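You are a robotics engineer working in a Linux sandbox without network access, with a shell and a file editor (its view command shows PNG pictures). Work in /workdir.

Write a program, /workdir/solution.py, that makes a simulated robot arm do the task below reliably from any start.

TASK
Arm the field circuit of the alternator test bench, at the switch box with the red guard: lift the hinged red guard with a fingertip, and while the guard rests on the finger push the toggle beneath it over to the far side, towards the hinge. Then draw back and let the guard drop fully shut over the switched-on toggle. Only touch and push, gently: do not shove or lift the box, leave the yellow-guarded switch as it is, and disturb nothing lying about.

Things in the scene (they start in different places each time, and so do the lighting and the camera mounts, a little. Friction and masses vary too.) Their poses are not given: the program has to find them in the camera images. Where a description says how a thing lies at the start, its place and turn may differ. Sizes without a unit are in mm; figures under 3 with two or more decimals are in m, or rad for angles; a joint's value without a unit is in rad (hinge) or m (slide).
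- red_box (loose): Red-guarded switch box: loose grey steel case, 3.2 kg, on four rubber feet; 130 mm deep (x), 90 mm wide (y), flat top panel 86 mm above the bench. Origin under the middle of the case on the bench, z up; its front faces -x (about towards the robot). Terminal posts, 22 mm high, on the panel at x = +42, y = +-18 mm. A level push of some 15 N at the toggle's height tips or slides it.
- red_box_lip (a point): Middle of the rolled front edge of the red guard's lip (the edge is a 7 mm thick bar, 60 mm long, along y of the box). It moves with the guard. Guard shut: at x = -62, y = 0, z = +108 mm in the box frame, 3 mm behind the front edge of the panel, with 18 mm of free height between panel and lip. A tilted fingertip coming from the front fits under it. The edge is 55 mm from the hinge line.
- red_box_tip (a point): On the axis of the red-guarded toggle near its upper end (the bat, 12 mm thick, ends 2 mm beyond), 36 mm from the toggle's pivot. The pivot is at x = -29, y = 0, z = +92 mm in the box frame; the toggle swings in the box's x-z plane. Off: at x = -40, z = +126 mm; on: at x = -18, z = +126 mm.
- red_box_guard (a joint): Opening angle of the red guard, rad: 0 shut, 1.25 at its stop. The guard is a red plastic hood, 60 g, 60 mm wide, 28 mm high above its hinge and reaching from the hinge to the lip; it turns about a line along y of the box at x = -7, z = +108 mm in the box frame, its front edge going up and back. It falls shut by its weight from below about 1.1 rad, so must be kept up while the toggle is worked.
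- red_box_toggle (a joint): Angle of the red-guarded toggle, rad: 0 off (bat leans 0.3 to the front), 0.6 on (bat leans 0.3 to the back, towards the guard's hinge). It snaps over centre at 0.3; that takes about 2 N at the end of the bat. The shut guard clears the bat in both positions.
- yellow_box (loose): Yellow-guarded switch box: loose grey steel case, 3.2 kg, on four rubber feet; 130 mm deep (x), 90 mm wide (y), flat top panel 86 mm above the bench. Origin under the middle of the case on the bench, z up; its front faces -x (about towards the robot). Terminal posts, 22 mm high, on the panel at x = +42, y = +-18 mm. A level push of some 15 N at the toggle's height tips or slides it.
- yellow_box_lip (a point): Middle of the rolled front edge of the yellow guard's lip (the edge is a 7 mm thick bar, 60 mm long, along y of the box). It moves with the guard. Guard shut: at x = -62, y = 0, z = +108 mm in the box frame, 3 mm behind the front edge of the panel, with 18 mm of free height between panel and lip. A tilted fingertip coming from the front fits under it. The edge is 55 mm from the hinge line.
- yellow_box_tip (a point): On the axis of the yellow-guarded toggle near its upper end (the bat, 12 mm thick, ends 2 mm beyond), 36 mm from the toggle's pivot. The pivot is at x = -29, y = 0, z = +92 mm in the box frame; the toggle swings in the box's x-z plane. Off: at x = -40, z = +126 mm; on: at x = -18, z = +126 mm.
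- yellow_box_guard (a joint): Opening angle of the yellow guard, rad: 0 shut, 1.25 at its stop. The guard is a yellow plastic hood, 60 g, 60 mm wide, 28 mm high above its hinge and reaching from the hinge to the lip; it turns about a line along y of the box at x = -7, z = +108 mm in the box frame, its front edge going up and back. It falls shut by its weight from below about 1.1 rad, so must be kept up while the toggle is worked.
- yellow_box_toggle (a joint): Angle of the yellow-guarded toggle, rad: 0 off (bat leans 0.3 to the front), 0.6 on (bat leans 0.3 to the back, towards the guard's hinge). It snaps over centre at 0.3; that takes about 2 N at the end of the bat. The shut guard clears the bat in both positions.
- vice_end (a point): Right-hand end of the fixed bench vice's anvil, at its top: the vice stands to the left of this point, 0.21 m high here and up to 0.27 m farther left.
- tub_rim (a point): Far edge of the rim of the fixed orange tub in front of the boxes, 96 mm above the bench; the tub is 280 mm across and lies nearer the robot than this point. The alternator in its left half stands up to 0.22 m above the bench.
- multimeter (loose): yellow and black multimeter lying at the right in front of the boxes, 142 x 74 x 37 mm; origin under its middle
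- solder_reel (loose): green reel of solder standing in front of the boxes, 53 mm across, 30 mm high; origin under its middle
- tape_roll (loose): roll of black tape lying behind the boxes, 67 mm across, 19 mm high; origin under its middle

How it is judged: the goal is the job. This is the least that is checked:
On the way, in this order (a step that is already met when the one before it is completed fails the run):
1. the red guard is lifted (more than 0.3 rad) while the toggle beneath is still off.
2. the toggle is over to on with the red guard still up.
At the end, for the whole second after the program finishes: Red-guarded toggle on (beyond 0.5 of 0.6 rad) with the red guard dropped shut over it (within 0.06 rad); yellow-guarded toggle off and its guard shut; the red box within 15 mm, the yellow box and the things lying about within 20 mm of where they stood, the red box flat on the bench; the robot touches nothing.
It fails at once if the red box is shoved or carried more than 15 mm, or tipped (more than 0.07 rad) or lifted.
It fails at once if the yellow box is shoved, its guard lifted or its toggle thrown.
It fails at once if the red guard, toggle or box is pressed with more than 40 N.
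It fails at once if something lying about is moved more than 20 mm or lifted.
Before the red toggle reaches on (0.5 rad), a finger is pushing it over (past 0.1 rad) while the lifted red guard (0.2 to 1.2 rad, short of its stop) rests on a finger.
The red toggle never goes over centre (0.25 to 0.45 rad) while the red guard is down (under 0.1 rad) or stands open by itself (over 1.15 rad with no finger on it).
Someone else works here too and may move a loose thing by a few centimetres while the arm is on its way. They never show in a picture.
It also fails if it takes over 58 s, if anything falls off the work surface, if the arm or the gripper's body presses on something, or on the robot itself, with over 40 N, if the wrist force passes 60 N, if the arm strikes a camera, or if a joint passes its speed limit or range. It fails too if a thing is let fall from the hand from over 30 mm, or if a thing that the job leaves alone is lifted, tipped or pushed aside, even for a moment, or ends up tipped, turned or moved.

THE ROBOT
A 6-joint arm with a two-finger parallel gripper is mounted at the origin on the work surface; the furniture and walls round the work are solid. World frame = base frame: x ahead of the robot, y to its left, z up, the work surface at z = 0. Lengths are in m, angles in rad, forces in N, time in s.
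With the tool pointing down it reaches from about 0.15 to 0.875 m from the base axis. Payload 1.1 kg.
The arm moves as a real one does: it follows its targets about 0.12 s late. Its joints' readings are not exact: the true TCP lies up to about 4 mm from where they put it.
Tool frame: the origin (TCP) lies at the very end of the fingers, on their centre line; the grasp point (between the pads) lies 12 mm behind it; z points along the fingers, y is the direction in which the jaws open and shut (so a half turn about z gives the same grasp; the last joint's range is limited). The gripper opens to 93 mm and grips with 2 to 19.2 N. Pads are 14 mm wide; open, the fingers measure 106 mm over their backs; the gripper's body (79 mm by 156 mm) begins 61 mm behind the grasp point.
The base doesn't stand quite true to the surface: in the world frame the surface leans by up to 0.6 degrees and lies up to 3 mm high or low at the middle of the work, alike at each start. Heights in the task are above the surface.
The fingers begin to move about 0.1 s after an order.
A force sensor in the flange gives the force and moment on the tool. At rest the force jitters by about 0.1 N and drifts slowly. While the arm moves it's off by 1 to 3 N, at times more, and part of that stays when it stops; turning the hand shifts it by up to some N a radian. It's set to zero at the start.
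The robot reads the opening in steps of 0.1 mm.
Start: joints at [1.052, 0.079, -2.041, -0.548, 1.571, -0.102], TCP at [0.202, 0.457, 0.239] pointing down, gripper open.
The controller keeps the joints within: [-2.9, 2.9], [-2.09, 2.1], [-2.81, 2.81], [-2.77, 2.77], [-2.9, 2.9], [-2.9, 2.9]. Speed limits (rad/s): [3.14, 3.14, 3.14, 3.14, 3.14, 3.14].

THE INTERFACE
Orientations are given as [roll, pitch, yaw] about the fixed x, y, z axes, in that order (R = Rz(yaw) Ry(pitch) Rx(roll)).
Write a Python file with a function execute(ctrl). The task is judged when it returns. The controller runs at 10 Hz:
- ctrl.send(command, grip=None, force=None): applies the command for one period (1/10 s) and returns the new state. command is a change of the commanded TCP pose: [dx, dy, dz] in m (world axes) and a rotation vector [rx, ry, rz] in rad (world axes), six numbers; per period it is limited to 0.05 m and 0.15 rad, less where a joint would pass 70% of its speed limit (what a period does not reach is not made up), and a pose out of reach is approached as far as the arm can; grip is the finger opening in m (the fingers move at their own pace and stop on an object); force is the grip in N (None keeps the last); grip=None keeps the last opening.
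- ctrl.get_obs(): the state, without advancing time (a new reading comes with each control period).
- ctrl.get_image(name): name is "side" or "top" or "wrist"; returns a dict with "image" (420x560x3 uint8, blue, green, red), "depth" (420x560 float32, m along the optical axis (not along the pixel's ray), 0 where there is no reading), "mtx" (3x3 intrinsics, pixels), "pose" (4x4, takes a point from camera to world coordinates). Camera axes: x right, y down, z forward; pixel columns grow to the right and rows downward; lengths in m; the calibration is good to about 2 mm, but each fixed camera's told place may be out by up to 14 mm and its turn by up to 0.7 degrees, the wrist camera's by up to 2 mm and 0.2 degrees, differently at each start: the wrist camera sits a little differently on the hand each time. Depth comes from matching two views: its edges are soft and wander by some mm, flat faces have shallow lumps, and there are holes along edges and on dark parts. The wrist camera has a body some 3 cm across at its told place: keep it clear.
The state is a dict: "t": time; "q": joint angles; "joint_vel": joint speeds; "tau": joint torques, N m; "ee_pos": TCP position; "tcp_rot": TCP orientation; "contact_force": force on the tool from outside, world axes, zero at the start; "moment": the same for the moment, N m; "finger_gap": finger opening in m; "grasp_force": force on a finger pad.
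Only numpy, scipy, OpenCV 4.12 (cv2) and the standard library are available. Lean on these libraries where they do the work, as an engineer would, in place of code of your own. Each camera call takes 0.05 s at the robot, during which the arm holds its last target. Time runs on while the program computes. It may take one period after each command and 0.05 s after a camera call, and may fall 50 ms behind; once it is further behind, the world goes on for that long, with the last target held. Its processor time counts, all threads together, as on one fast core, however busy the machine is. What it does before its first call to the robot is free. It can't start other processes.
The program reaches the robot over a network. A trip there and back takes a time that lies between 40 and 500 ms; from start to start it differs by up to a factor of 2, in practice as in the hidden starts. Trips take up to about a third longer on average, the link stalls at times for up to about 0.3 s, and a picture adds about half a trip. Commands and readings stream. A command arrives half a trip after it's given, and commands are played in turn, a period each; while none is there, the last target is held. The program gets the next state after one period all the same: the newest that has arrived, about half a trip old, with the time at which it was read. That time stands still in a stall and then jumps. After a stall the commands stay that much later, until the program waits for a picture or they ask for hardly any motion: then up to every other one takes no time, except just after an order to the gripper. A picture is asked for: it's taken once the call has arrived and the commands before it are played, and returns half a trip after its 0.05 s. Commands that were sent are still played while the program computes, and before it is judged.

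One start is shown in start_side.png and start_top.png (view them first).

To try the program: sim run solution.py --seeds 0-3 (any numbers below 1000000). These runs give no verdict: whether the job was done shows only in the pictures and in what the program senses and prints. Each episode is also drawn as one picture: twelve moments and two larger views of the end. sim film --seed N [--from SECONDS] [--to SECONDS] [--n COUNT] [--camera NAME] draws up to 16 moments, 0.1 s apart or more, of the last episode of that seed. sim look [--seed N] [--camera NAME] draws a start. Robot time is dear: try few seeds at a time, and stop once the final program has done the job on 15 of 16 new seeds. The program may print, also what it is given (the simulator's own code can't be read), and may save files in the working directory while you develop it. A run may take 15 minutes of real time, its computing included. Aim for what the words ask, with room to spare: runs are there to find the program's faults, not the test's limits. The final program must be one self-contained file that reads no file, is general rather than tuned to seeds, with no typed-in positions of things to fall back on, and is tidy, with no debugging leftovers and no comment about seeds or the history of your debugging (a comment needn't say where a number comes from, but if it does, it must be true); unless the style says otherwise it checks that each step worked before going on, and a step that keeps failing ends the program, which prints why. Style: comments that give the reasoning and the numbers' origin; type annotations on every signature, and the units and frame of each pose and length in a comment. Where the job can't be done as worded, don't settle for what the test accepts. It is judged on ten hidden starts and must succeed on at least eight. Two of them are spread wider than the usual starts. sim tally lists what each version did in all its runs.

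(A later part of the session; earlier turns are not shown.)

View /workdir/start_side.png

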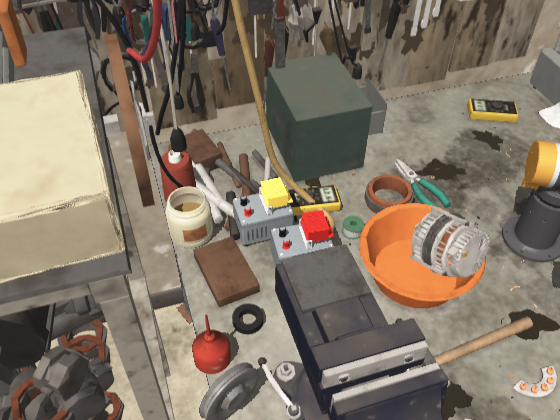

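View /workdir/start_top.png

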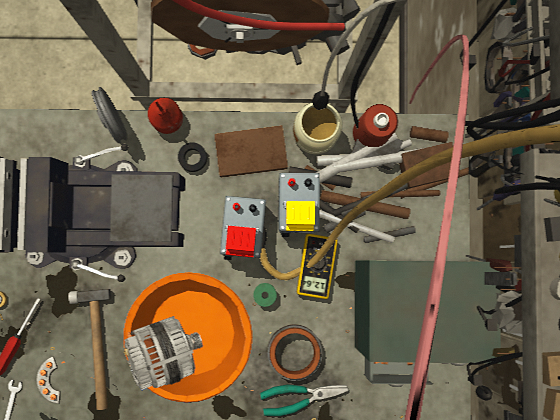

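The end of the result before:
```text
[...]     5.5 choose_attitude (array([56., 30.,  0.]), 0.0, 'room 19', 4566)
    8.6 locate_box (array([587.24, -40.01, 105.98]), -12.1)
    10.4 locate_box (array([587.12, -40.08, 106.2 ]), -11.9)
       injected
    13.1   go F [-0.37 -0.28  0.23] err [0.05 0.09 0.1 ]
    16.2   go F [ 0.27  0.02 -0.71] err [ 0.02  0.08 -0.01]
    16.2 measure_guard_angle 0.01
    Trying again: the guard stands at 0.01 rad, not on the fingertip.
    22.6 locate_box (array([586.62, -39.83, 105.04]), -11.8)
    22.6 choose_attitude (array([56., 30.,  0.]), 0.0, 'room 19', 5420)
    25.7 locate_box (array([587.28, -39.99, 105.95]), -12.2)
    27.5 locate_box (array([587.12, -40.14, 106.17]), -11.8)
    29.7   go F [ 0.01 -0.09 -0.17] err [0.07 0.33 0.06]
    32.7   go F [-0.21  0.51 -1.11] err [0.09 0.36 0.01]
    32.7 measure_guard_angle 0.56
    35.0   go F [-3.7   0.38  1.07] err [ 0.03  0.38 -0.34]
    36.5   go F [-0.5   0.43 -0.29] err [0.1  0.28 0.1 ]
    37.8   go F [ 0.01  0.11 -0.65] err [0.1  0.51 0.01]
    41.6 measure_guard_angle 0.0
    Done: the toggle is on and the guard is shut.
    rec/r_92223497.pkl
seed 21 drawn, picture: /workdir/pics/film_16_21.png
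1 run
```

```bash
cd /workdir; cat solution.py | sed -n 1,330p; awk 'length>105{print FILENAME": "FNR": "length}' solution.py
```

```bash
cd /workdir; sed -n '331,$p' solution.py
```

```text
"""Arm the red-guarded switch: lift the guard on a fingertip, throw the toggle, let the guard down.

The shut fingers are used as one tilted wedge.  Its end slips under the guard's lip and lifts it.
Moving on level, the wedge's upper front edge pushes the toggle over while the lip rides up its
upper face.  Drawing the wedge back and down sets the guard down again.

Units are m, rad, N and s.  Frames:
  world  the robot's base frame
  box    origin under the middle of the red box, z up, front facing -x
  guard  origin on the hinge line, axes as the box frame while the guard is shut
  tool   origin at the TCP, z along the fingers, y along the jaws' travel, camera on the +x side
A pose is a 4x4 matrix that takes points from the thing's own frame to the frame stated.
"""
from dataclasses import dataclass
from itertools import product
from typing import Any, Sequence

import cv2
import numpy as np
from scipy.optimize import least_squares
from scipy.spatial import KDTree
from scipy.spatial.transform import Rotation

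Array = np.ndarray

# ---- The switch box (m, box frame), from the task's description ----
PANEL_EDGE = np.array([-0.065, 0.0, 0.086])     # middle of the panel's front edge
BOX_HALF_SIZE = np.array([0.065, 0.045])        # half the footprint
HINGE = np.array([-0.007, 0.0, 0.108])
PIVOT = np.array([-0.029, 0.0, 0.092])          # of the toggle
BAT_RADIUS = 0.006
LIP_REACH = 0.055                               # hinge line to the axis of the lip's bar
LIP_RADIUS = 0.0035
GUARD_HALF_WIDTH = 0.030
# Opposite corners (m, guard frame) of the hood and of the plate that joins it to the lip's bar.
# Width and height are from the description, the rest was measured with the wrist camera.
HOOD = (np.array([-0.046, -0.030, -0.001]), np.array([0.002, 0.030, 0.028]))
PLATE = (np.array([-0.055, -0.030, -0.001]), np.array([-0.046, 0.030, 0.001]))
HOOD_TOP = HINGE + [(HOOD[0][0] + HOOD[1][0]) / 2, 0.0, HOOD[1][2]]     # its middle; m, box frame

# ---- The hand (m, tool frame) ----
FINGER_FACE = 0.007         # axis to face of the shut fingers, whose end is 14 by 13 mm: taken as square
PAD_HEEL = -0.0464          # z of the pads' rear face, measured with the wrist camera
# Opposite corners of the gripper's housing, the finger carriages and the bracket under the housing:
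# the description's 79 by 156 mm, divided up as the pictures show it.
HAND_PARTS = [(np.array([-0.024, -0.078, -0.172]), np.array([0.024, 0.078, -0.086])),
              (np.array([-0.020, -0.030, -0.090]), np.array([0.020, 0.030, -0.073])),
              (np.array([-0.057, -0.022, -0.135]), np.array([0.000, 0.022, -0.080]))]
CAMERA_RADIUS = 0.020       # covers a body some 3 cm across

# ---- The arm (m), link lengths fitted to its joint and TCP readings ----
SHOULDER_HEIGHT, UPPER_ARM, FOREARM = 0.2402, 0.3952, 0.3730
WRIST_OFFSET, WRIST_LINK, WRIST_TO_TCP = 0.0511, 0.1480, 0.2013
FOLD_LIMIT = 2.67           # rad, for joints 3, 4 and 6: 0.1 short of the tightest of their limits

# ---- The stroke ----
ENTRY_GAP = 0.0025          # m left to the lip and to the panel going in; vision repeats within 1 mm
SLIDE_OUT = 0.003           # m the wedge is eased out from under the lip while lifting it
LEAST_LIFT = 0.52           # rad, guard angle before the toggle is touched; the task asks over 0.3
FREE_WEDGE = 0.42           # rad between finger and guard at which the lip slides for friction up to 2.2
PUSH_RADIUS = 0.030         # m from the pivot: high on the bat for a light push, below its rounded end
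# Leans of the bat, rad from upright.
LEAN_OFF = -0.3
LEAN_LOADED = -0.17         # off its stop but short of centre: the spring pushes back
LEAN_THROWN = 0.16          # 5 mm past centre, yet 4 mm short of forcing the far stop
STANDOFF = 0.030            # m back along the fingers from the entry: the last look is taken here
HOVER = 0.060               # m above the standoff: the fingers pass well over a guard that has moved

# ---- Motion and checks ----
PERIOD = 0.1                # s
TRAVEL_HEIGHT = 0.40        # m, world: the tallest thing on the way, the vice, measures 0.32
TURN_HEIGHT = 0.32          # m, world: the hand can turn here above the 0.22 m things round the boxes
TRAVEL_SPEED, APPROACH_SPEED, TOUCH_SPEED = 0.30, 0.08, 0.014   # m/s, mean over a move
TURN_SPEED = 0.7            # rad/s, mean over a move
TRAVEL_FORCE = 20.0         # N; turning the hand alone shifts the reading by up to about 10
TOUCH_FORCE = 9.0           # N; the toggle needs about 3 where it is pushed, the box slides at 15
SPRING_FORCE = 1.3          # N, least that counts as the toggle's spring: half what it takes to throw
SHUT_ANGLE = 0.05           # rad, a guard below this is shut
WANTED_CLEARANCE = 0.020    # m between the robot and anything it is not meant to touch
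LEAST_CLEARANCE = 0.004     # m, below which the approach is refused
MOVED = 0.006               # m; two looks at a box that stands still differ by up to about 2 mm
ATTEMPTS = 3
LAST_ATTEMPT_AT = 27.0      # s; an attempt takes up to 28 of the 58 s allowed


class StepFailed(Exception):
    """A step did not have the effect it should."""


# ======================================== geometry ========================================

def make_pose(position: Sequence[float] | Array, rotation: Rotation) -> Array:
    """Pose from a position (m) and a rotation, both in the same parent frame."""
    pose = np.eye(4)
    pose[:3, :3], pose[:3, 3] = rotation.as_matrix(), position
    return pose


def shifted(pose: Array, offset: Sequence[float] | Array) -> Array:
    """The pose moved by an offset (m) in its parent frame."""
    return make_pose(pose[:3, 3] + offset, Rotation.from_matrix(pose[:3, :3]))


def at_height(pose: Array, height: float) -> Array:
    """The pose (world frame) moved straight up or down to a height (m)."""
    return shifted(pose, [0, 0, height - pose[2, 3]])


def to_parent(pose: Array, points: Array) -> Array:
    """Points (m) from the pose's own frame to its parent frame."""
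    return points @ pose[:3, :3].T + pose[:3, 3]


def to_local(pose: Array, points: Array) -> Array:
    """Points (m) from the pose's parent frame to its own frame."""
    return (points - pose[:3, 3]) @ pose[:3, :3]


def cuboid_distance(points: Array, corners: tuple[Array, Array]) -> Array:
    """Signed distance (m) of points from an axis-aligned cuboid given in the same frame."""
    beyond = np.maximum(corners[0] - points, points - corners[1])
    return np.linalg.norm(np.maximum(beyond, 0), axis=-1) + np.minimum(beyond.max(axis=-1), 0)


def hand_rotation(tilt: float, skew: float = 0.0, roll: float = 0.0) -> Rotation:
    """Tool pointing along +x and `tilt` (rad) below level, with the camera on top.

    `skew` (rad) swings its tip to the left within the plane of the fingers' upper face, which so
    stays parallel to the lip's bar.  `roll` (rad) then turns it about the fingers.
    """
    return Rotation.from_euler("YXZ", [tilt - np.pi / 2, np.pi + skew, roll])


# ======================================== perception ========================================

@dataclass
class View:
    """One colour and depth picture."""
    camera: Array       # camera pose, world frame
    mtx: Array          # intrinsics, pixels
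    depth: Array        # m along the optical axis, 0 without a reading
    points: Array       # m, world frame, one per pixel
    smooth: Array       # pixels with a reading that are not on a depth edge
    red: Array          # pixels as red as the guard
    grey: Array         # pixels as colourless as the case
    hose: Array         # pixels on or next to the tan hose that dangles among the boxes


def make_view(shot: dict[str, Array], correction: Array) -> View:
    """Unproject a picture; `correction` (m, world frame) is added to the camera's told place."""
    depth, mtx, camera = shot["depth"], shot["mtx"], shifted(shot["pose"], correction)
    rows, cols = np.indices(depth.shape)
    rays = np.dstack([(cols - mtx[0, 2]) / mtx[0, 0], (rows - mtx[1, 2]) / mtx[1, 1],
                      np.ones(depth.shape)])
    filled = cv2.medianBlur(depth, 3)
    step = cv2.morphologyEx(filled, cv2.MORPH_GRADIENT, np.ones((3, 3), np.uint8))
    # Ratios of the channels hold under any brightness; the tub's orange has green at 0.45 of red.
    blue, green, red = cv2.split(shot["image"].astype(np.float32))
    tan = ((np.abs(green - 0.77 * red) < 0.09 * red) & (np.abs(blue - 0.43 * red) < 0.16 * red))
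    tan = cv2.morphologyEx(tan.astype(np.uint8), cv2.MORPH_OPEN, np.ones((3, 3), np.uint8))
    return View(camera, mtx, depth, to_parent(camera, rays * depth[..., None]),
                smooth=(depth > 0) & (step < 0.03 * depth),
                red=(red > 70) & (np.maximum(green, blue) < 0.36 * red),
                grey=np.abs(red - blue) < 0.25 * green,
                hose=cv2.dilate(tan, np.ones((9, 9), np.uint8)) > 0)


def find_hood_top(view: View) -> Array:
    """Points (m, world frame) on top of the red guard.

    Other red things stand about, so take the red patch at the guard's height that has most grey
    panel round it.  The height bands allow for a fixed camera's 14 mm error.
    """
    height = view.points[..., 2]
    patches = view.red & view.smooth & (np.abs(height - HOOD_TOP[2]) < 0.022)
    count, labels, stats, _ = cv2.connectedComponentsWithStats(
        cv2.morphologyEx(patches.astype(np.uint8), cv2.MORPH_CLOSE, np.ones((3, 3), np.uint8)))
    grey = view.points[view.grey & view.smooth & (np.abs(height - PANEL_EDGE[2]) < 0.03)]
    best, best_score = None, 0.0
    for label in np.flatnonzero(stats[1:count, cv2.CC_STAT_AREA] > 60) + 1:
        pixels = (labels == label) & patches
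        patch = view.points[pixels]
        patch = patch[patch[:, 2] > np.percentile(patch[:, 2], 80) - 0.008]
        pixel_area = (np.median(view.depth[pixels]) / view.mtx[0, 0]) ** 2    # m^2
        offset = grey - np.median(patch, axis=0)
        panel = ((np.linalg.norm(offset[:, :2], axis=1) < 0.09)
                 & (np.abs(offset[:, 2] + HOOD_TOP[2] - PANEL_EDGE[2]) < 0.012))
        score = len(patch) * panel.sum() * pixel_area ** 2
        if score > best_score:
            best, best_score = patch, score
    if best is None:
        raise StepFailed("no red guard on a grey panel is in view")
    # The hose may cut the top in two: gather the red points level with the patch and next to it.
    points = view.points[patches]
    offset = points - np.median(best, axis=0)
    return points[(np.linalg.norm(offset[:, :2], axis=1) < 0.06) & (np.abs(offset[:, 2]) < 0.005)]


def guard_distance(points: Array) -> Array:
    """Signed distance (m) of points (guard frame) from the guard's surface."""
    radial = np.hypot(points[:, 0] + LIP_REACH, points[:, 2]) - LIP_RADIUS
    bar = np.maximum(radial, np.abs(points[:, 1]) - GUARD_HALF_WIDTH)
    return np.minimum.reduce([cuboid_distance(points, HOOD), cuboid_distance(points, PLATE), bar])


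def guard_pose(box: Array, angle: float = 0.0) -> Array:
    """The guard's pose (world frame) at an opening angle (rad), from the box's (world frame)."""
    return box @ make_pose(HINGE, Rotation.from_euler("y", angle))


def guard_parts() -> list[Array]:
    """Vertices (m, guard frame) of the convex parts that make up the guard."""
    cuboids = [np.array(np.meshgrid(*np.transpose(part))).reshape(3, -1).T for part in (HOOD, PLATE)]
    bar = [(LIP_RADIUS * np.cos(turn) - LIP_REACH, side, LIP_RADIUS * np.sin(turn))
           for turn in np.linspace(0, 2 * np.pi, 12, endpoint=False)
           for side in (-GUARD_HALF_WIDTH, GUARD_HALF_WIDTH)]
    return cuboids + [np.array(bar)]


GUARD_PARTS = guard_parts()


def outline_distance(view: View, guard: Array, pixels: Array) -> Array:
    """Signed distance (m, at the guard's range) of pixels from its outline at a pose (world)."""
    distances = []
    for part in GUARD_PARTS:
        corners = to_local(view.camera, to_parent(guard, part)) @ view.mtx.T
        corners = corners[:, :2] / corners[:, 2:]
        hull = corners[cv2.convexHull(corners.astype(np.float32), returnPoints=False)[:, 0]]
        edges = np.roll(hull, -1, axis=0) - hull
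        normals = edges[:, ::-1] * [1, -1] / np.linalg.norm(edges, axis=1, keepdims=True)
        distances.append((pixels @ normals.T - np.sum(hull * normals, axis=1)).max(axis=1))
    return np.min(distances, axis=0) * to_local(view.camera, guard[:3, 3])[2] / view.mtx[0, 0]


def thinned(rows: Array, count: int) -> Array:
    """About `count` evenly spread rows, which keeps the fits quick."""
    return rows[::max(1, len(rows) // count)]


def locate_box(view: View) -> Array:
    """The red box's pose (world frame), from a wrist view of its shut guard.

    Depth fixes the height and the front wall.  The colour outline, which is sharper than a depth
    edge, fixes the sides.
    """
    top = find_hood_top(view)
    middle, _, degrees = cv2.minAreaRect(top[:, :2].astype(np.float32))
    centre = np.r_[middle, np.median(top[:, 2])]
    near = view.red & (np.linalg.norm(view.points - centre, axis=2) < 0.06)
    surface = thinned(view.points[near & view.smooth], 600)

    # Outline pixels, without those where something nearer (a hose, the fingers) hides the guard.
    kernel = np.ones((7, 7), np.uint8)
    around = cv2.dilate(near.astype(np.uint8), kernel) > 0
    border = view.red & around & (cv2.erode(view.red.astype(np.uint8), kernel[:3, :3]) == 0)
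    nearest = to_local(view.camera, surface)[:, 2].min()
    in_front = ~view.red & (view.depth > 0) & (view.depth < nearest - 0.005)
    hidden = view.hose | (cv2.dilate(in_front.astype(np.uint8), kernel) > 0)
    outline = thinned(np.argwhere(border & ~hidden), 300)

    def box_at(params: Array) -> Array:
        """Box pose (world frame) from x, y, z (m) and yaw (rad)."""
        return make_pose(params[:3], Rotation.from_euler("z", params[3]))

    def misfit(params: Array) -> Array:
        """Distances (mm) of the surface points and outline pixels from the modelled guard."""
        guard = guard_pose(box_at(params))
        return 1000 * np.r_[guard_distance(to_local(guard, surface)),
                            outline_distance(view, guard, outline[:, ::-1])]

    # The top's rectangle gives the yaw up to a quarter turn: try the two that face the robot.
    fits = []
    for yaw in np.radians([degrees % 90, degrees % 90 - 90]):
        origin = centre - Rotation.from_euler("z", yaw).apply(HOOD_TOP)
        fits.append(least_squares(misfit, np.r_[origin, yaw], loss="cauchy", f_scale=1.0,
                                  x_scale=[1e-3, 1e-3, 1e-3, 0.03], ftol=1e-4, max_nfev=20))
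    fit = min(fits, key=lambda result: result.cost)
    if np.mean(np.abs(fit.fun) < 2.0) < 0.7:
        raise StepFailed("the red patch in view does not have the shape of a shut guard")
    return box_at(fit.x)


def measure_guard_angle(view: View, box: Array) -> float:
    """The opening angle (rad) that best fits the red points, given the box's pose (world frame)."""
    points = view.points[view.red & view.smooth]
    points = thinned(points[np.linalg.norm(to_local(box, points) - HINGE, axis=1) < 0.07], 500)
    if len(points) < 100:
        raise StepFailed("the red guard is not in view")
    angles = np.arange(-0.05, 1.3, 0.01)
    costs = [np.minimum(np.abs(guard_distance(to_local(guard_pose(box, angle), points))), 0.004).mean()
             for angle in angles]
    return float(angles[np.argmin(costs)])


def camera_correction(view: View, tool: Array) -> Array:
    """What to add (m, tool frame) to the wrist camera's told place, given the tool's pose (world).

    The told place may be 2 mm out, most of the room under the lip.  The shut fingers are in view
    and their shape is known: their upper face gives x, the slot behind the pads y, the pads' rear
    face z.
    """
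    points = to_local(tool, view.points[view.smooth & (view.depth < 0.17)])
    x, y, z = points.T
    face = (np.abs(x - FINGER_FACE) < 0.004) & (np.abs(y) < 0.008) & (z > -0.035) & (z < -0.008)
    shanks = (x > 0.007) & (np.abs(y) < 0.015) & (z > -0.068) & (z < -0.053)
    heel = (np.abs(x) < 0.003) & (np.abs(y) < 0.004) & (np.abs(z - PAD_HEEL) < 0.005)
    if min(face.sum(), shanks.sum(), heel.sum()) < 30:
        raise StepFailed("the shut fingers are not where the wrist camera should see them")
    return np.array([FINGER_FACE - np.median(x[face]),
                     -np.mean(np.percentile(y[shanks], [25, 75])),
                     PAD_HEEL - np.median(z[heel])])


def obstacle_points(view: View) -> Array:
    """Points (m, world frame) on a 6 mm grid, of the things in a wrist view to keep clear of.

    The hose is left out: it may hang right across the guard, so no approach could avoid it.
    """
    # The hand itself is within 0.17 m of the camera; nothing under 0.06 m high comes near the robot.
    solid = view.smooth & ~view.hose & (view.depth > 0.17) & (view.points[..., 2] > 0.06)
    # Stray depth readings come in specks, real things in patches.
    _, labels, stats, _ = cv2.connectedComponentsWithStats(solid.astype(np.uint8), connectivity=4)
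    points = view.points[solid & (stats[labels, cv2.CC_STAT_AREA] > 150)][::2]
    return np.unique(np.round(points / 0.006).astype(np.int32), axis=0) * 0.006


# ======================================== planning ========================================

@dataclass(frozen=True)
solution.py: 529: 108
```

```text
class Attitude:
    """How the hand meets the guard; the angles (rad, box frame) are those of `hand_rotation`."""
    tilt: float
    skew: float
    roll: float     # 0, or a quarter turn that stands the wide housing on edge
    side: float     # m along the lip from its middle, box frame

    def awkwardness(self) -> float:
        """Its cost in mm of clearance: a flat, square, centred wedge has the surest hold."""
        tilt, skew, roll = np.degrees([self.tilt, self.skew, self.roll])
        return 0.5 * abs(tilt - 47) + 0.005 * skew ** 2 + 0.06 * abs(roll) + 150 * abs(self.side)


# Tilt and skew (degrees) both carry the lip further up the fingers during the push.  Their sum is
# bounded so that it stays below the step to the thicker shanks, 48 mm from the tip.
ATTITUDES = sorted((Attitude(*np.radians([tilt, skew, roll]), side)
                    for tilt, skew, roll, side in product(range(44, 61, 4), range(-40, 41, 5),
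                                                          (0, -90, 90), (0.0, -0.014, 0.014))
                    if tilt + 0.8 * abs(skew) <= 80),
                   key=Attitude.awkwardness)


@dataclass
class Stroke:
    """Tool poses (world frame) for working the switch, in the order they are passed."""
    hover: Array
    standoff: Array
    entry: Array
    lift: list[Array]
    lift_angle: float   # rad, where the lift leaves the guard
    load: list[Array]
    throw: list[Array]
    set_down: Array


def plan_stroke(box: Array, attitude: Attitude) -> Stroke:
    """The stroke for a box pose (world frame)."""
    rotation = hand_rotation(attitude.tilt, attitude.skew, attitude.roll)
    # Unit vectors, box frame: out of the fingers' upper face, and down that face towards the tip.
    normal, _, along = hand_rotation(attitude.tilt).as_matrix().T

    def edge_at(point: Array) -> Array:
        """Tool pose (world) with the middle of the upper front edge at a point (m, box frame)."""
        return box @ make_pose(point - FINGER_FACE * normal, rotation)

    def under_lip(angle: float, depth: float, gap: float, side: float) -> Array:
        """Tool pose (world) with the leading corner `depth` past the lip and `gap` under it (m)."""
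        lip = HINGE + [-LIP_REACH * np.cos(angle), side, LIP_REACH * np.sin(angle)]
        lead = FINGER_FACE * abs(np.sin(attitude.skew))
        return edge_at(lip + (depth - lead) * along - (LIP_RADIUS + gap) * normal)

    def on_bat(lean: float, radius: float = PUSH_RADIUS, gap: float = 0.0) -> Array:
        """Tool pose (world) with the edge `gap` (m) off the leaning bat, `radius` (m) up it."""
        axis = np.array([np.sin(lean), 0, np.cos(lean)])
        edge = np.cos(attitude.skew) * np.array([0, 1, 0]) - np.sin(attitude.skew) * along
        push = np.cross(edge, axis)
        return edge_at(PIVOT + radius * axis - (BAT_RADIUS + gap) * push / np.linalg.norm(push))

    # Go as deep as the panel's edge allows, then rise straight up to meet the lip.
    deepest = (PANEL_EDGE - HINGE + [LIP_REACH, 0, 0]) @ along - ENTRY_GAP
    entry = under_lip(0.0, deepest, ENTRY_GAP, attitude.side)
    met = deepest - ENTRY_GAP * np.tan(attitude.tilt)
    # While the guard is low, the rubber pads would lock on a lip that had to slide up them and
    # push the box instead.  So carry the lip along its arc until it can slide, easing out
    # fastest at first, when the risk is greatest.
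    lift_angle = max(LEAST_LIFT, attitude.tilt - FREE_WEDGE)
    lift = [under_lip(share * lift_angle, met - SLIDE_OUT * share ** 0.75, 0.0,
                      (1 - share) * attitude.side) for share in np.linspace(0, 1, 7)]
    standoff = shifted(entry, -STANDOFF * entry[:3, 2])
    return Stroke(
        hover=shifted(standoff, [0, 0, HOVER]), standoff=standoff, entry=entry,
        lift=lift, lift_angle=lift_angle,
        # Come down in front of the bat, then follow its arc so as not to rub along it.
        load=[on_bat(LEAN_OFF, PUSH_RADIUS + 0.002, 0.003), on_bat(LEAN_OFF), on_bat(LEAN_LOADED)],
        throw=[on_bat(0.0), on_bat(LEAN_THROWN)],
        # On a straight line to here the lip only slides towards the tip, and it lands on its stop.
        set_down=under_lip(0.0, 0.003, 0.001, attitude.side))


def clearance(tool: Array, camera: Array, obstacles: KDTree) -> float:
    """Distance (m) of hand and arm from obstacle points, up to that wanted; -1 if out of range.

    The tool's pose and the points are in the world frame, the camera's place (m) in the tool frame.
    Joints 2, 3 and 4 are parallel, so the links lie in one upright plane.  With the hand tilted,
    joint 4 hangs about as low as the fingers, a quarter of a metre behind them.
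    """
    up, finger = np.array([0.0, 0.0, 1.0]), tool[:3, 2]
    wrist = tool[:3, 3] - WRIST_TO_TCP * finger
    heading = np.arctan2(wrist[1], wrist[0]) - np.arcsin(WRIST_OFFSET / np.hypot(*wrist[:2]))
    outward = np.array([np.cos(heading), np.sin(heading), 0])
    left = np.cross(up, outward)
    link = np.cross(finger, left)
    link /= np.linalg.norm(link)
    joint4 = wrist - WRIST_LINK * link
    span = joint4 - SHOULDER_HEIGHT * up - WRIST_OFFSET * left
    length = np.linalg.norm(span)
    bend = (FOREARM ** 2 + length ** 2 - UPPER_ARM ** 2) / (2 * FOREARM * length)
    if abs(bend) >= 1:
        return -1.0
    forearm = Rotation.from_rotvec(np.arccos(bend) * left).apply(span / length)
    upper_arm = (span - FOREARM * forearm) / UPPER_ARM
    if min(upper_arm @ forearm, forearm @ link, link @ tool[:3, 0]) < np.cos(FOLD_LIMIT):
        return -1.0
    # Capsules (ends and radius, m) round the housings as measured in depth pictures of the arm.
    capsules = [(wrist + 0.025 * finger, wrist - 0.025 * finger, 0.032),
                (wrist, joint4, 0.028),
                (joint4 - 0.005 * left, joint4 - 0.075 * left, 0.034),
                (joint4 - 0.040 * left - 0.04 * forearm, joint4 - 0.040 * left - 0.25 * forearm, 0.040)]
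    distances = [obstacles.query(np.linspace(start, end, 12), distance_upper_bound=0.1)[0].min() - radius
                 for start, end, radius in capsules]
    # The whole hand lies within 0.1 m of a point 0.12 m behind the TCP.
    nearby = obstacles.query_ball_point(tool[:3, 3] - 0.12 * finger, 0.1 + WANTED_CLEARANCE)
    if nearby:
        local = to_local(tool, obstacles.data[nearby])
        distances += [cuboid_distance(local, part).min() for part in HAND_PARTS]
        distances.append(np.linalg.norm(local - camera, axis=1).min() - CAMERA_RADIUS)
    return float(min(*distances, WANTED_CLEARANCE))


def stroke_clearance(stroke: Stroke, camera: Array, obstacles: KDTree, floor: float = -1.0) -> float:
    """Least `clearance` (m) over the stroke's outermost poses; stops early once below `floor` (m)."""
    room = np.inf
    for pose in (stroke.entry, stroke.throw[-1], stroke.load[1], stroke.standoff, stroke.hover):
        room = min(room, clearance(pose, camera, obstacles))
        if room < floor:
            break
    return room


def choose_attitude(box: Array, camera: Array, obstacles: KDTree) -> Attitude:
    """The attitude with the least awkwardness plus millimetres of clearance short of that wanted.

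    The box's pose and the obstacle points are in the world frame, the camera (m) in the tool frame.
    """
    best, best_cost = None, np.inf
    for attitude in ATTITUDES:
        spare = best_cost - attitude.awkwardness()
        if spare <= 0:
            break
        floor = max(LEAST_CLEARANCE, WANTED_CLEARANCE - spare / 1000)
        room = stroke_clearance(plan_stroke(box, attitude), camera, obstacles, floor)
        if room > floor:
            best, best_cost = attitude, attitude.awkwardness() + 1000 * (WANTED_CLEARANCE - room)
    if best is None:
        raise StepFailed("no attitude of the hand reaches the guard clear of the things round it")
    return best


# ======================================== motion ========================================

class Arm:
    """Streams smooth moves to the controller and watches the wrist force."""

    def __init__(self, ctrl: Any) -> None:
        self.ctrl = ctrl
        self.state = ctrl.get_obs()
        self.target = self.pose()       # where the TCP has been sent, world frame
        self.rest_force = np.zeros(3)   # N, world frame: the sensor's reading without contact

    def pose(self) -> Array:
        """The tool's pose (world frame) in the newest reading."""
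        return make_pose(self.state["ee_pos"], Rotation.from_euler("xyz", self.state["tcp_rot"]))

    def step(self, pose: Array, force_limit: float) -> None:
        """Send the tool to a nearby pose (world frame) for one period, with the fingers shut."""
        turn = Rotation.from_matrix(pose[:3, :3] @ self.target[:3, :3].T).as_rotvec()
        self.state = self.ctrl.send(np.r_[pose[:3, 3] - self.target[:3, 3], turn], grip=0.0)
        self.target = pose
        force = np.linalg.norm(self.state["contact_force"] - self.rest_force)
        if force > force_limit:
            raise StepFailed(f"the hand met {force:.1f} N where it should be nearly free")

    def move(self, path: Sequence[Array], speed: float, force_limit: float) -> None:
        """Pass through poses (world frame) at a mean speed (m/s), easing in and out."""
        positions = np.array([pose[:3, 3] for pose in (self.target, *path)])
        covered = np.r_[0, np.cumsum(np.linalg.norm(np.diff(positions, axis=0), axis=1))]
        start = Rotation.from_matrix(self.target[:3, :3])
        turn = (Rotation.from_matrix(path[-1][:3, :3]) * start.inv()).as_rotvec()
        duration = max(covered[-1] / speed, np.linalg.norm(turn) / TURN_SPEED, 3 * PERIOD)
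        for phase in np.linspace(0, 1, int(np.ceil(duration / PERIOD)) + 1)[1:]:
            share = phase ** 2 * (3 - 2 * phase)
            position = [np.interp(share * covered[-1], covered, axis) for axis in positions.T]
            self.step(make_pose(position, Rotation.from_rotvec(share * turn) * start), force_limit)

    def settle(self, force_limit: float) -> Array:
        """Hold until the readings show the arm at rest on its target; return the force (N, world).

        Readings lag the commands by a varying time, so this goes by what they show, not by the
        clock.  In a stall the same reading comes again; only new ones count.
        """
        readings = [self.state]
        for _ in range(30):
            self.step(self.target, force_limit)
            if self.state["t"] > readings[-1]["t"]:
                readings = readings[-2:] + [self.state]
            places = np.array([reading["ee_pos"] for reading in readings])
            if (len(readings) == 3 and np.ptp(places, axis=0).max() < 0.0003
                    and np.linalg.norm(places[-1] - self.target[:3, 3]) < 0.003):
                return np.mean([reading["contact_force"] for reading in readings], axis=0) - self.rest_force
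        raise StepFailed("the arm did not come to rest where it was sent")

    def go(self, path: Sequence[Array], speed: float, force_limit: float) -> Array:
        """`move`, then `settle`; returns the force (N, world frame) at rest."""
        self.move(path, speed, force_limit)
        return self.settle(force_limit)

    def zero(self) -> None:
        """At rest in free air: take the readings as the true place and as no force."""
        self.target = self.pose()
        self.rest_force = self.state["contact_force"]


# ======================================== the job ========================================

class Job:
    """The steps of the task, and what has been learnt about the scene."""

    def __init__(self, ctrl: Any) -> None:
        self.ctrl = ctrl
        self.arm = Arm(ctrl)
        self.correction = np.zeros(3)       # m, tool frame: added to the wrist camera's told place
        self.camera = np.zeros(3)           # m, tool frame: the wrist camera's place
        self.obstacles = KDTree(np.empty((0, 3)))   # points, m, world frame
        self.guard = np.zeros(3)            # m, world frame: where the guard was last seen
        self.box = np.eye(4)                # the red box's pose, world frame

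    def look(self) -> View:
        """A wrist view; the arm must be at rest."""
        return make_view(self.ctrl.get_image("wrist"), self.arm.pose()[:3, :3] @ self.correction)

    def update_scene(self) -> float:
        """Find the box afresh and add to the obstacles; return how far (m) the lip has moved."""
        self.arm.zero()
        view = self.look()
        before, self.box = self.box, locate_box(view)
        self.guard = to_parent(self.box, HOOD_TOP)
        points = np.vstack([self.obstacles.data, obstacle_points(view)])
        local = to_local(self.box, points)
        on_box = np.all(np.abs(local[:, :2]) < BOX_HALF_SIZE + 0.01, axis=1)
        # The low parts of the robot stay in front of the box's rear, and within 0.42 m of its middle.
        in_reach = (local[:, 0] < BOX_HALF_SIZE[0]) & (np.linalg.norm(local[:, :2], axis=1) < 0.42)
        self.obstacles = KDTree(np.unique(points[in_reach & ~on_box], axis=0))
        lips = [to_parent(guard_pose(box), GUARD_PARTS[-1]) for box in (before, self.box)]
        return float(np.linalg.norm(lips[1] - lips[0], axis=1).max())

    def viewpoint(self, short: float, height: float, tilt: float) -> Array:
        """Tool pose (world frame) `short` (m) of the guard, at a height (m) and a tilt (rad)."""
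        facing = Rotation.from_euler("z", np.arctan2(self.guard[1], self.guard[0]))
        place = np.r_[self.guard[:2], height] - facing.apply([short, 0, 0])
        return make_pose(place, facing * hand_rotation(tilt))

    def survey(self) -> None:
        """Look down on the ground that the arm will hang over, and calibrate the wrist camera.

        The fixed cameras are too coarse for clearances, so the top one only says where to look.
        """
        top = make_view(self.ctrl.get_image("top"), np.zeros(3))
        self.guard = np.median(find_hood_top(top), axis=0)
        self.arm.move([at_height(self.arm.target, TRAVEL_HEIGHT)], TRAVEL_SPEED, TRAVEL_FORCE)
        # Joint 4 will hang about 0.28 m short of the guard.
        self.arm.go([self.viewpoint(0.28, TRAVEL_HEIGHT, np.pi / 2)], TRAVEL_SPEED, TRAVEL_FORCE)
        self.arm.zero()
        view = self.look()
        self.correction = camera_correction(view, self.arm.pose())
        self.camera = to_local(self.arm.pose(), view.camera[:3, 3])
        # The box may yet be moved, so leave its place to the looks that locate it.
        points = obstacle_points(view)
        self.obstacles = KDTree(points[np.linalg.norm(points[:, :2] - self.guard[:2], axis=1) > 0.11])

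    def rise(self) -> None:
        """Go straight up to the height at which the hand may turn and cross, unless above it."""
        if self.arm.target[2, 3] < TURN_HEIGHT - 0.01:
            self.arm.move([at_height(self.arm.target, TURN_HEIGHT)], TRAVEL_SPEED / 2, TRAVEL_FORCE)

    def approach(self) -> Stroke:
        """Find the box from above, then come down to the standoff with a look at each stage.

        Someone may move a box meanwhile, so a look that shows a change starts the descent anew.
        """
        self.rise()
        # From here the box and the things beside it are in view, clear of the fingers.
        self.arm.go([self.viewpoint(0.15, TURN_HEIGHT, 1.2)], TRAVEL_SPEED / 2, TRAVEL_FORCE)
        self.update_scene()
        for _ in range(ATTEMPTS):
            attitude = choose_attitude(self.box, self.camera, self.obstacles)
            stroke = plan_stroke(self.box, attitude)
            room = stroke_clearance(stroke, self.camera, self.obstacles)
            # The clearances hold for a straight descent, so turn and cross above everything.
            self.rise()
            self.arm.move([at_height(stroke.hover, TURN_HEIGHT)], TRAVEL_SPEED / 2, TRAVEL_FORCE)
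            for stage, speed, force_limit in (("hover", 2 * APPROACH_SPEED, TRAVEL_FORCE),
                                              ("standoff", APPROACH_SPEED, TOUCH_FORCE)):
                self.arm.go([getattr(stroke, stage)], speed, force_limit)
                moved = self.update_scene()
                stroke = plan_stroke(self.box, attitude)
                if moved > MOVED or stroke_clearance(stroke, self.camera, self.obstacles) < room / 2:
                    break
            else:
                return stroke
        raise StepFailed("the scene is different at each look")

    def work_switch(self, stroke: Stroke) -> None:
        """Lift the guard and throw the toggle; whatever happens, come back out to the hover pose."""
        way_back = [stroke.standoff]
        try:
            self.arm.go([stroke.standoff, stroke.entry], 1.5 * TOUCH_SPEED, TOUCH_FORCE)
            way_back = [stroke.set_down, stroke.standoff]
            self.arm.go(stroke.lift, TOUCH_SPEED, TOUCH_FORCE)
            angle = measure_guard_angle(self.look(), self.box)
            if abs(angle - stroke.lift_angle) > 0.13:
                raise StepFailed(f"the guard stands at {angle:.2f} rad, not on the fingertip")
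            loaded = self.arm.go(stroke.load, TOUCH_SPEED, TOUCH_FORCE)
            self.arm.go(stroke.throw, 0.7 * TOUCH_SPEED, TOUCH_FORCE)
            # The toggle is hidden by the guard, so feel for it: where its spring pushed back on
            # the way in, it is gone on the way out only if it has stayed over.
            released = self.arm.go(stroke.load[-1:], TOUCH_SPEED, TOUCH_FORCE)
            forward = self.box[:3, 0]
            if not -released @ forward < SPRING_FORCE < (released - loaded) @ forward:
                raise StepFailed("the toggle was not felt to go over")
        finally:
            self.arm.move(way_back, 1.5 * TOUCH_SPEED, TRAVEL_FORCE)
            self.arm.go([stroke.hover], APPROACH_SPEED, TRAVEL_FORCE)

    def run(self) -> None:
        """The whole job, with fresh attempts at the switch while time allows."""
        self.survey()
        for attempt in range(1, ATTEMPTS + 1):
            try:
                self.work_switch(self.approach())
                break
            except StepFailed as failure:
                if attempt == ATTEMPTS or self.arm.state["t"] > LAST_ATTEMPT_AT:
                    raise
                print(f"Trying again: {failure}.")
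        angle = measure_guard_angle(self.look(), self.box)
        if angle > SHUT_ANGLE:
            raise StepFailed(f"the guard stayed open at {angle:.2f} rad")


def execute(ctrl: Any) -> None:
    """Do the job and print how it ended."""
    try:
        Job(ctrl).run()
        print("Done: the toggle is on and the guard is shut.")
    except StepFailed as failure:
        print(f"Stopped: {failure}.")
```

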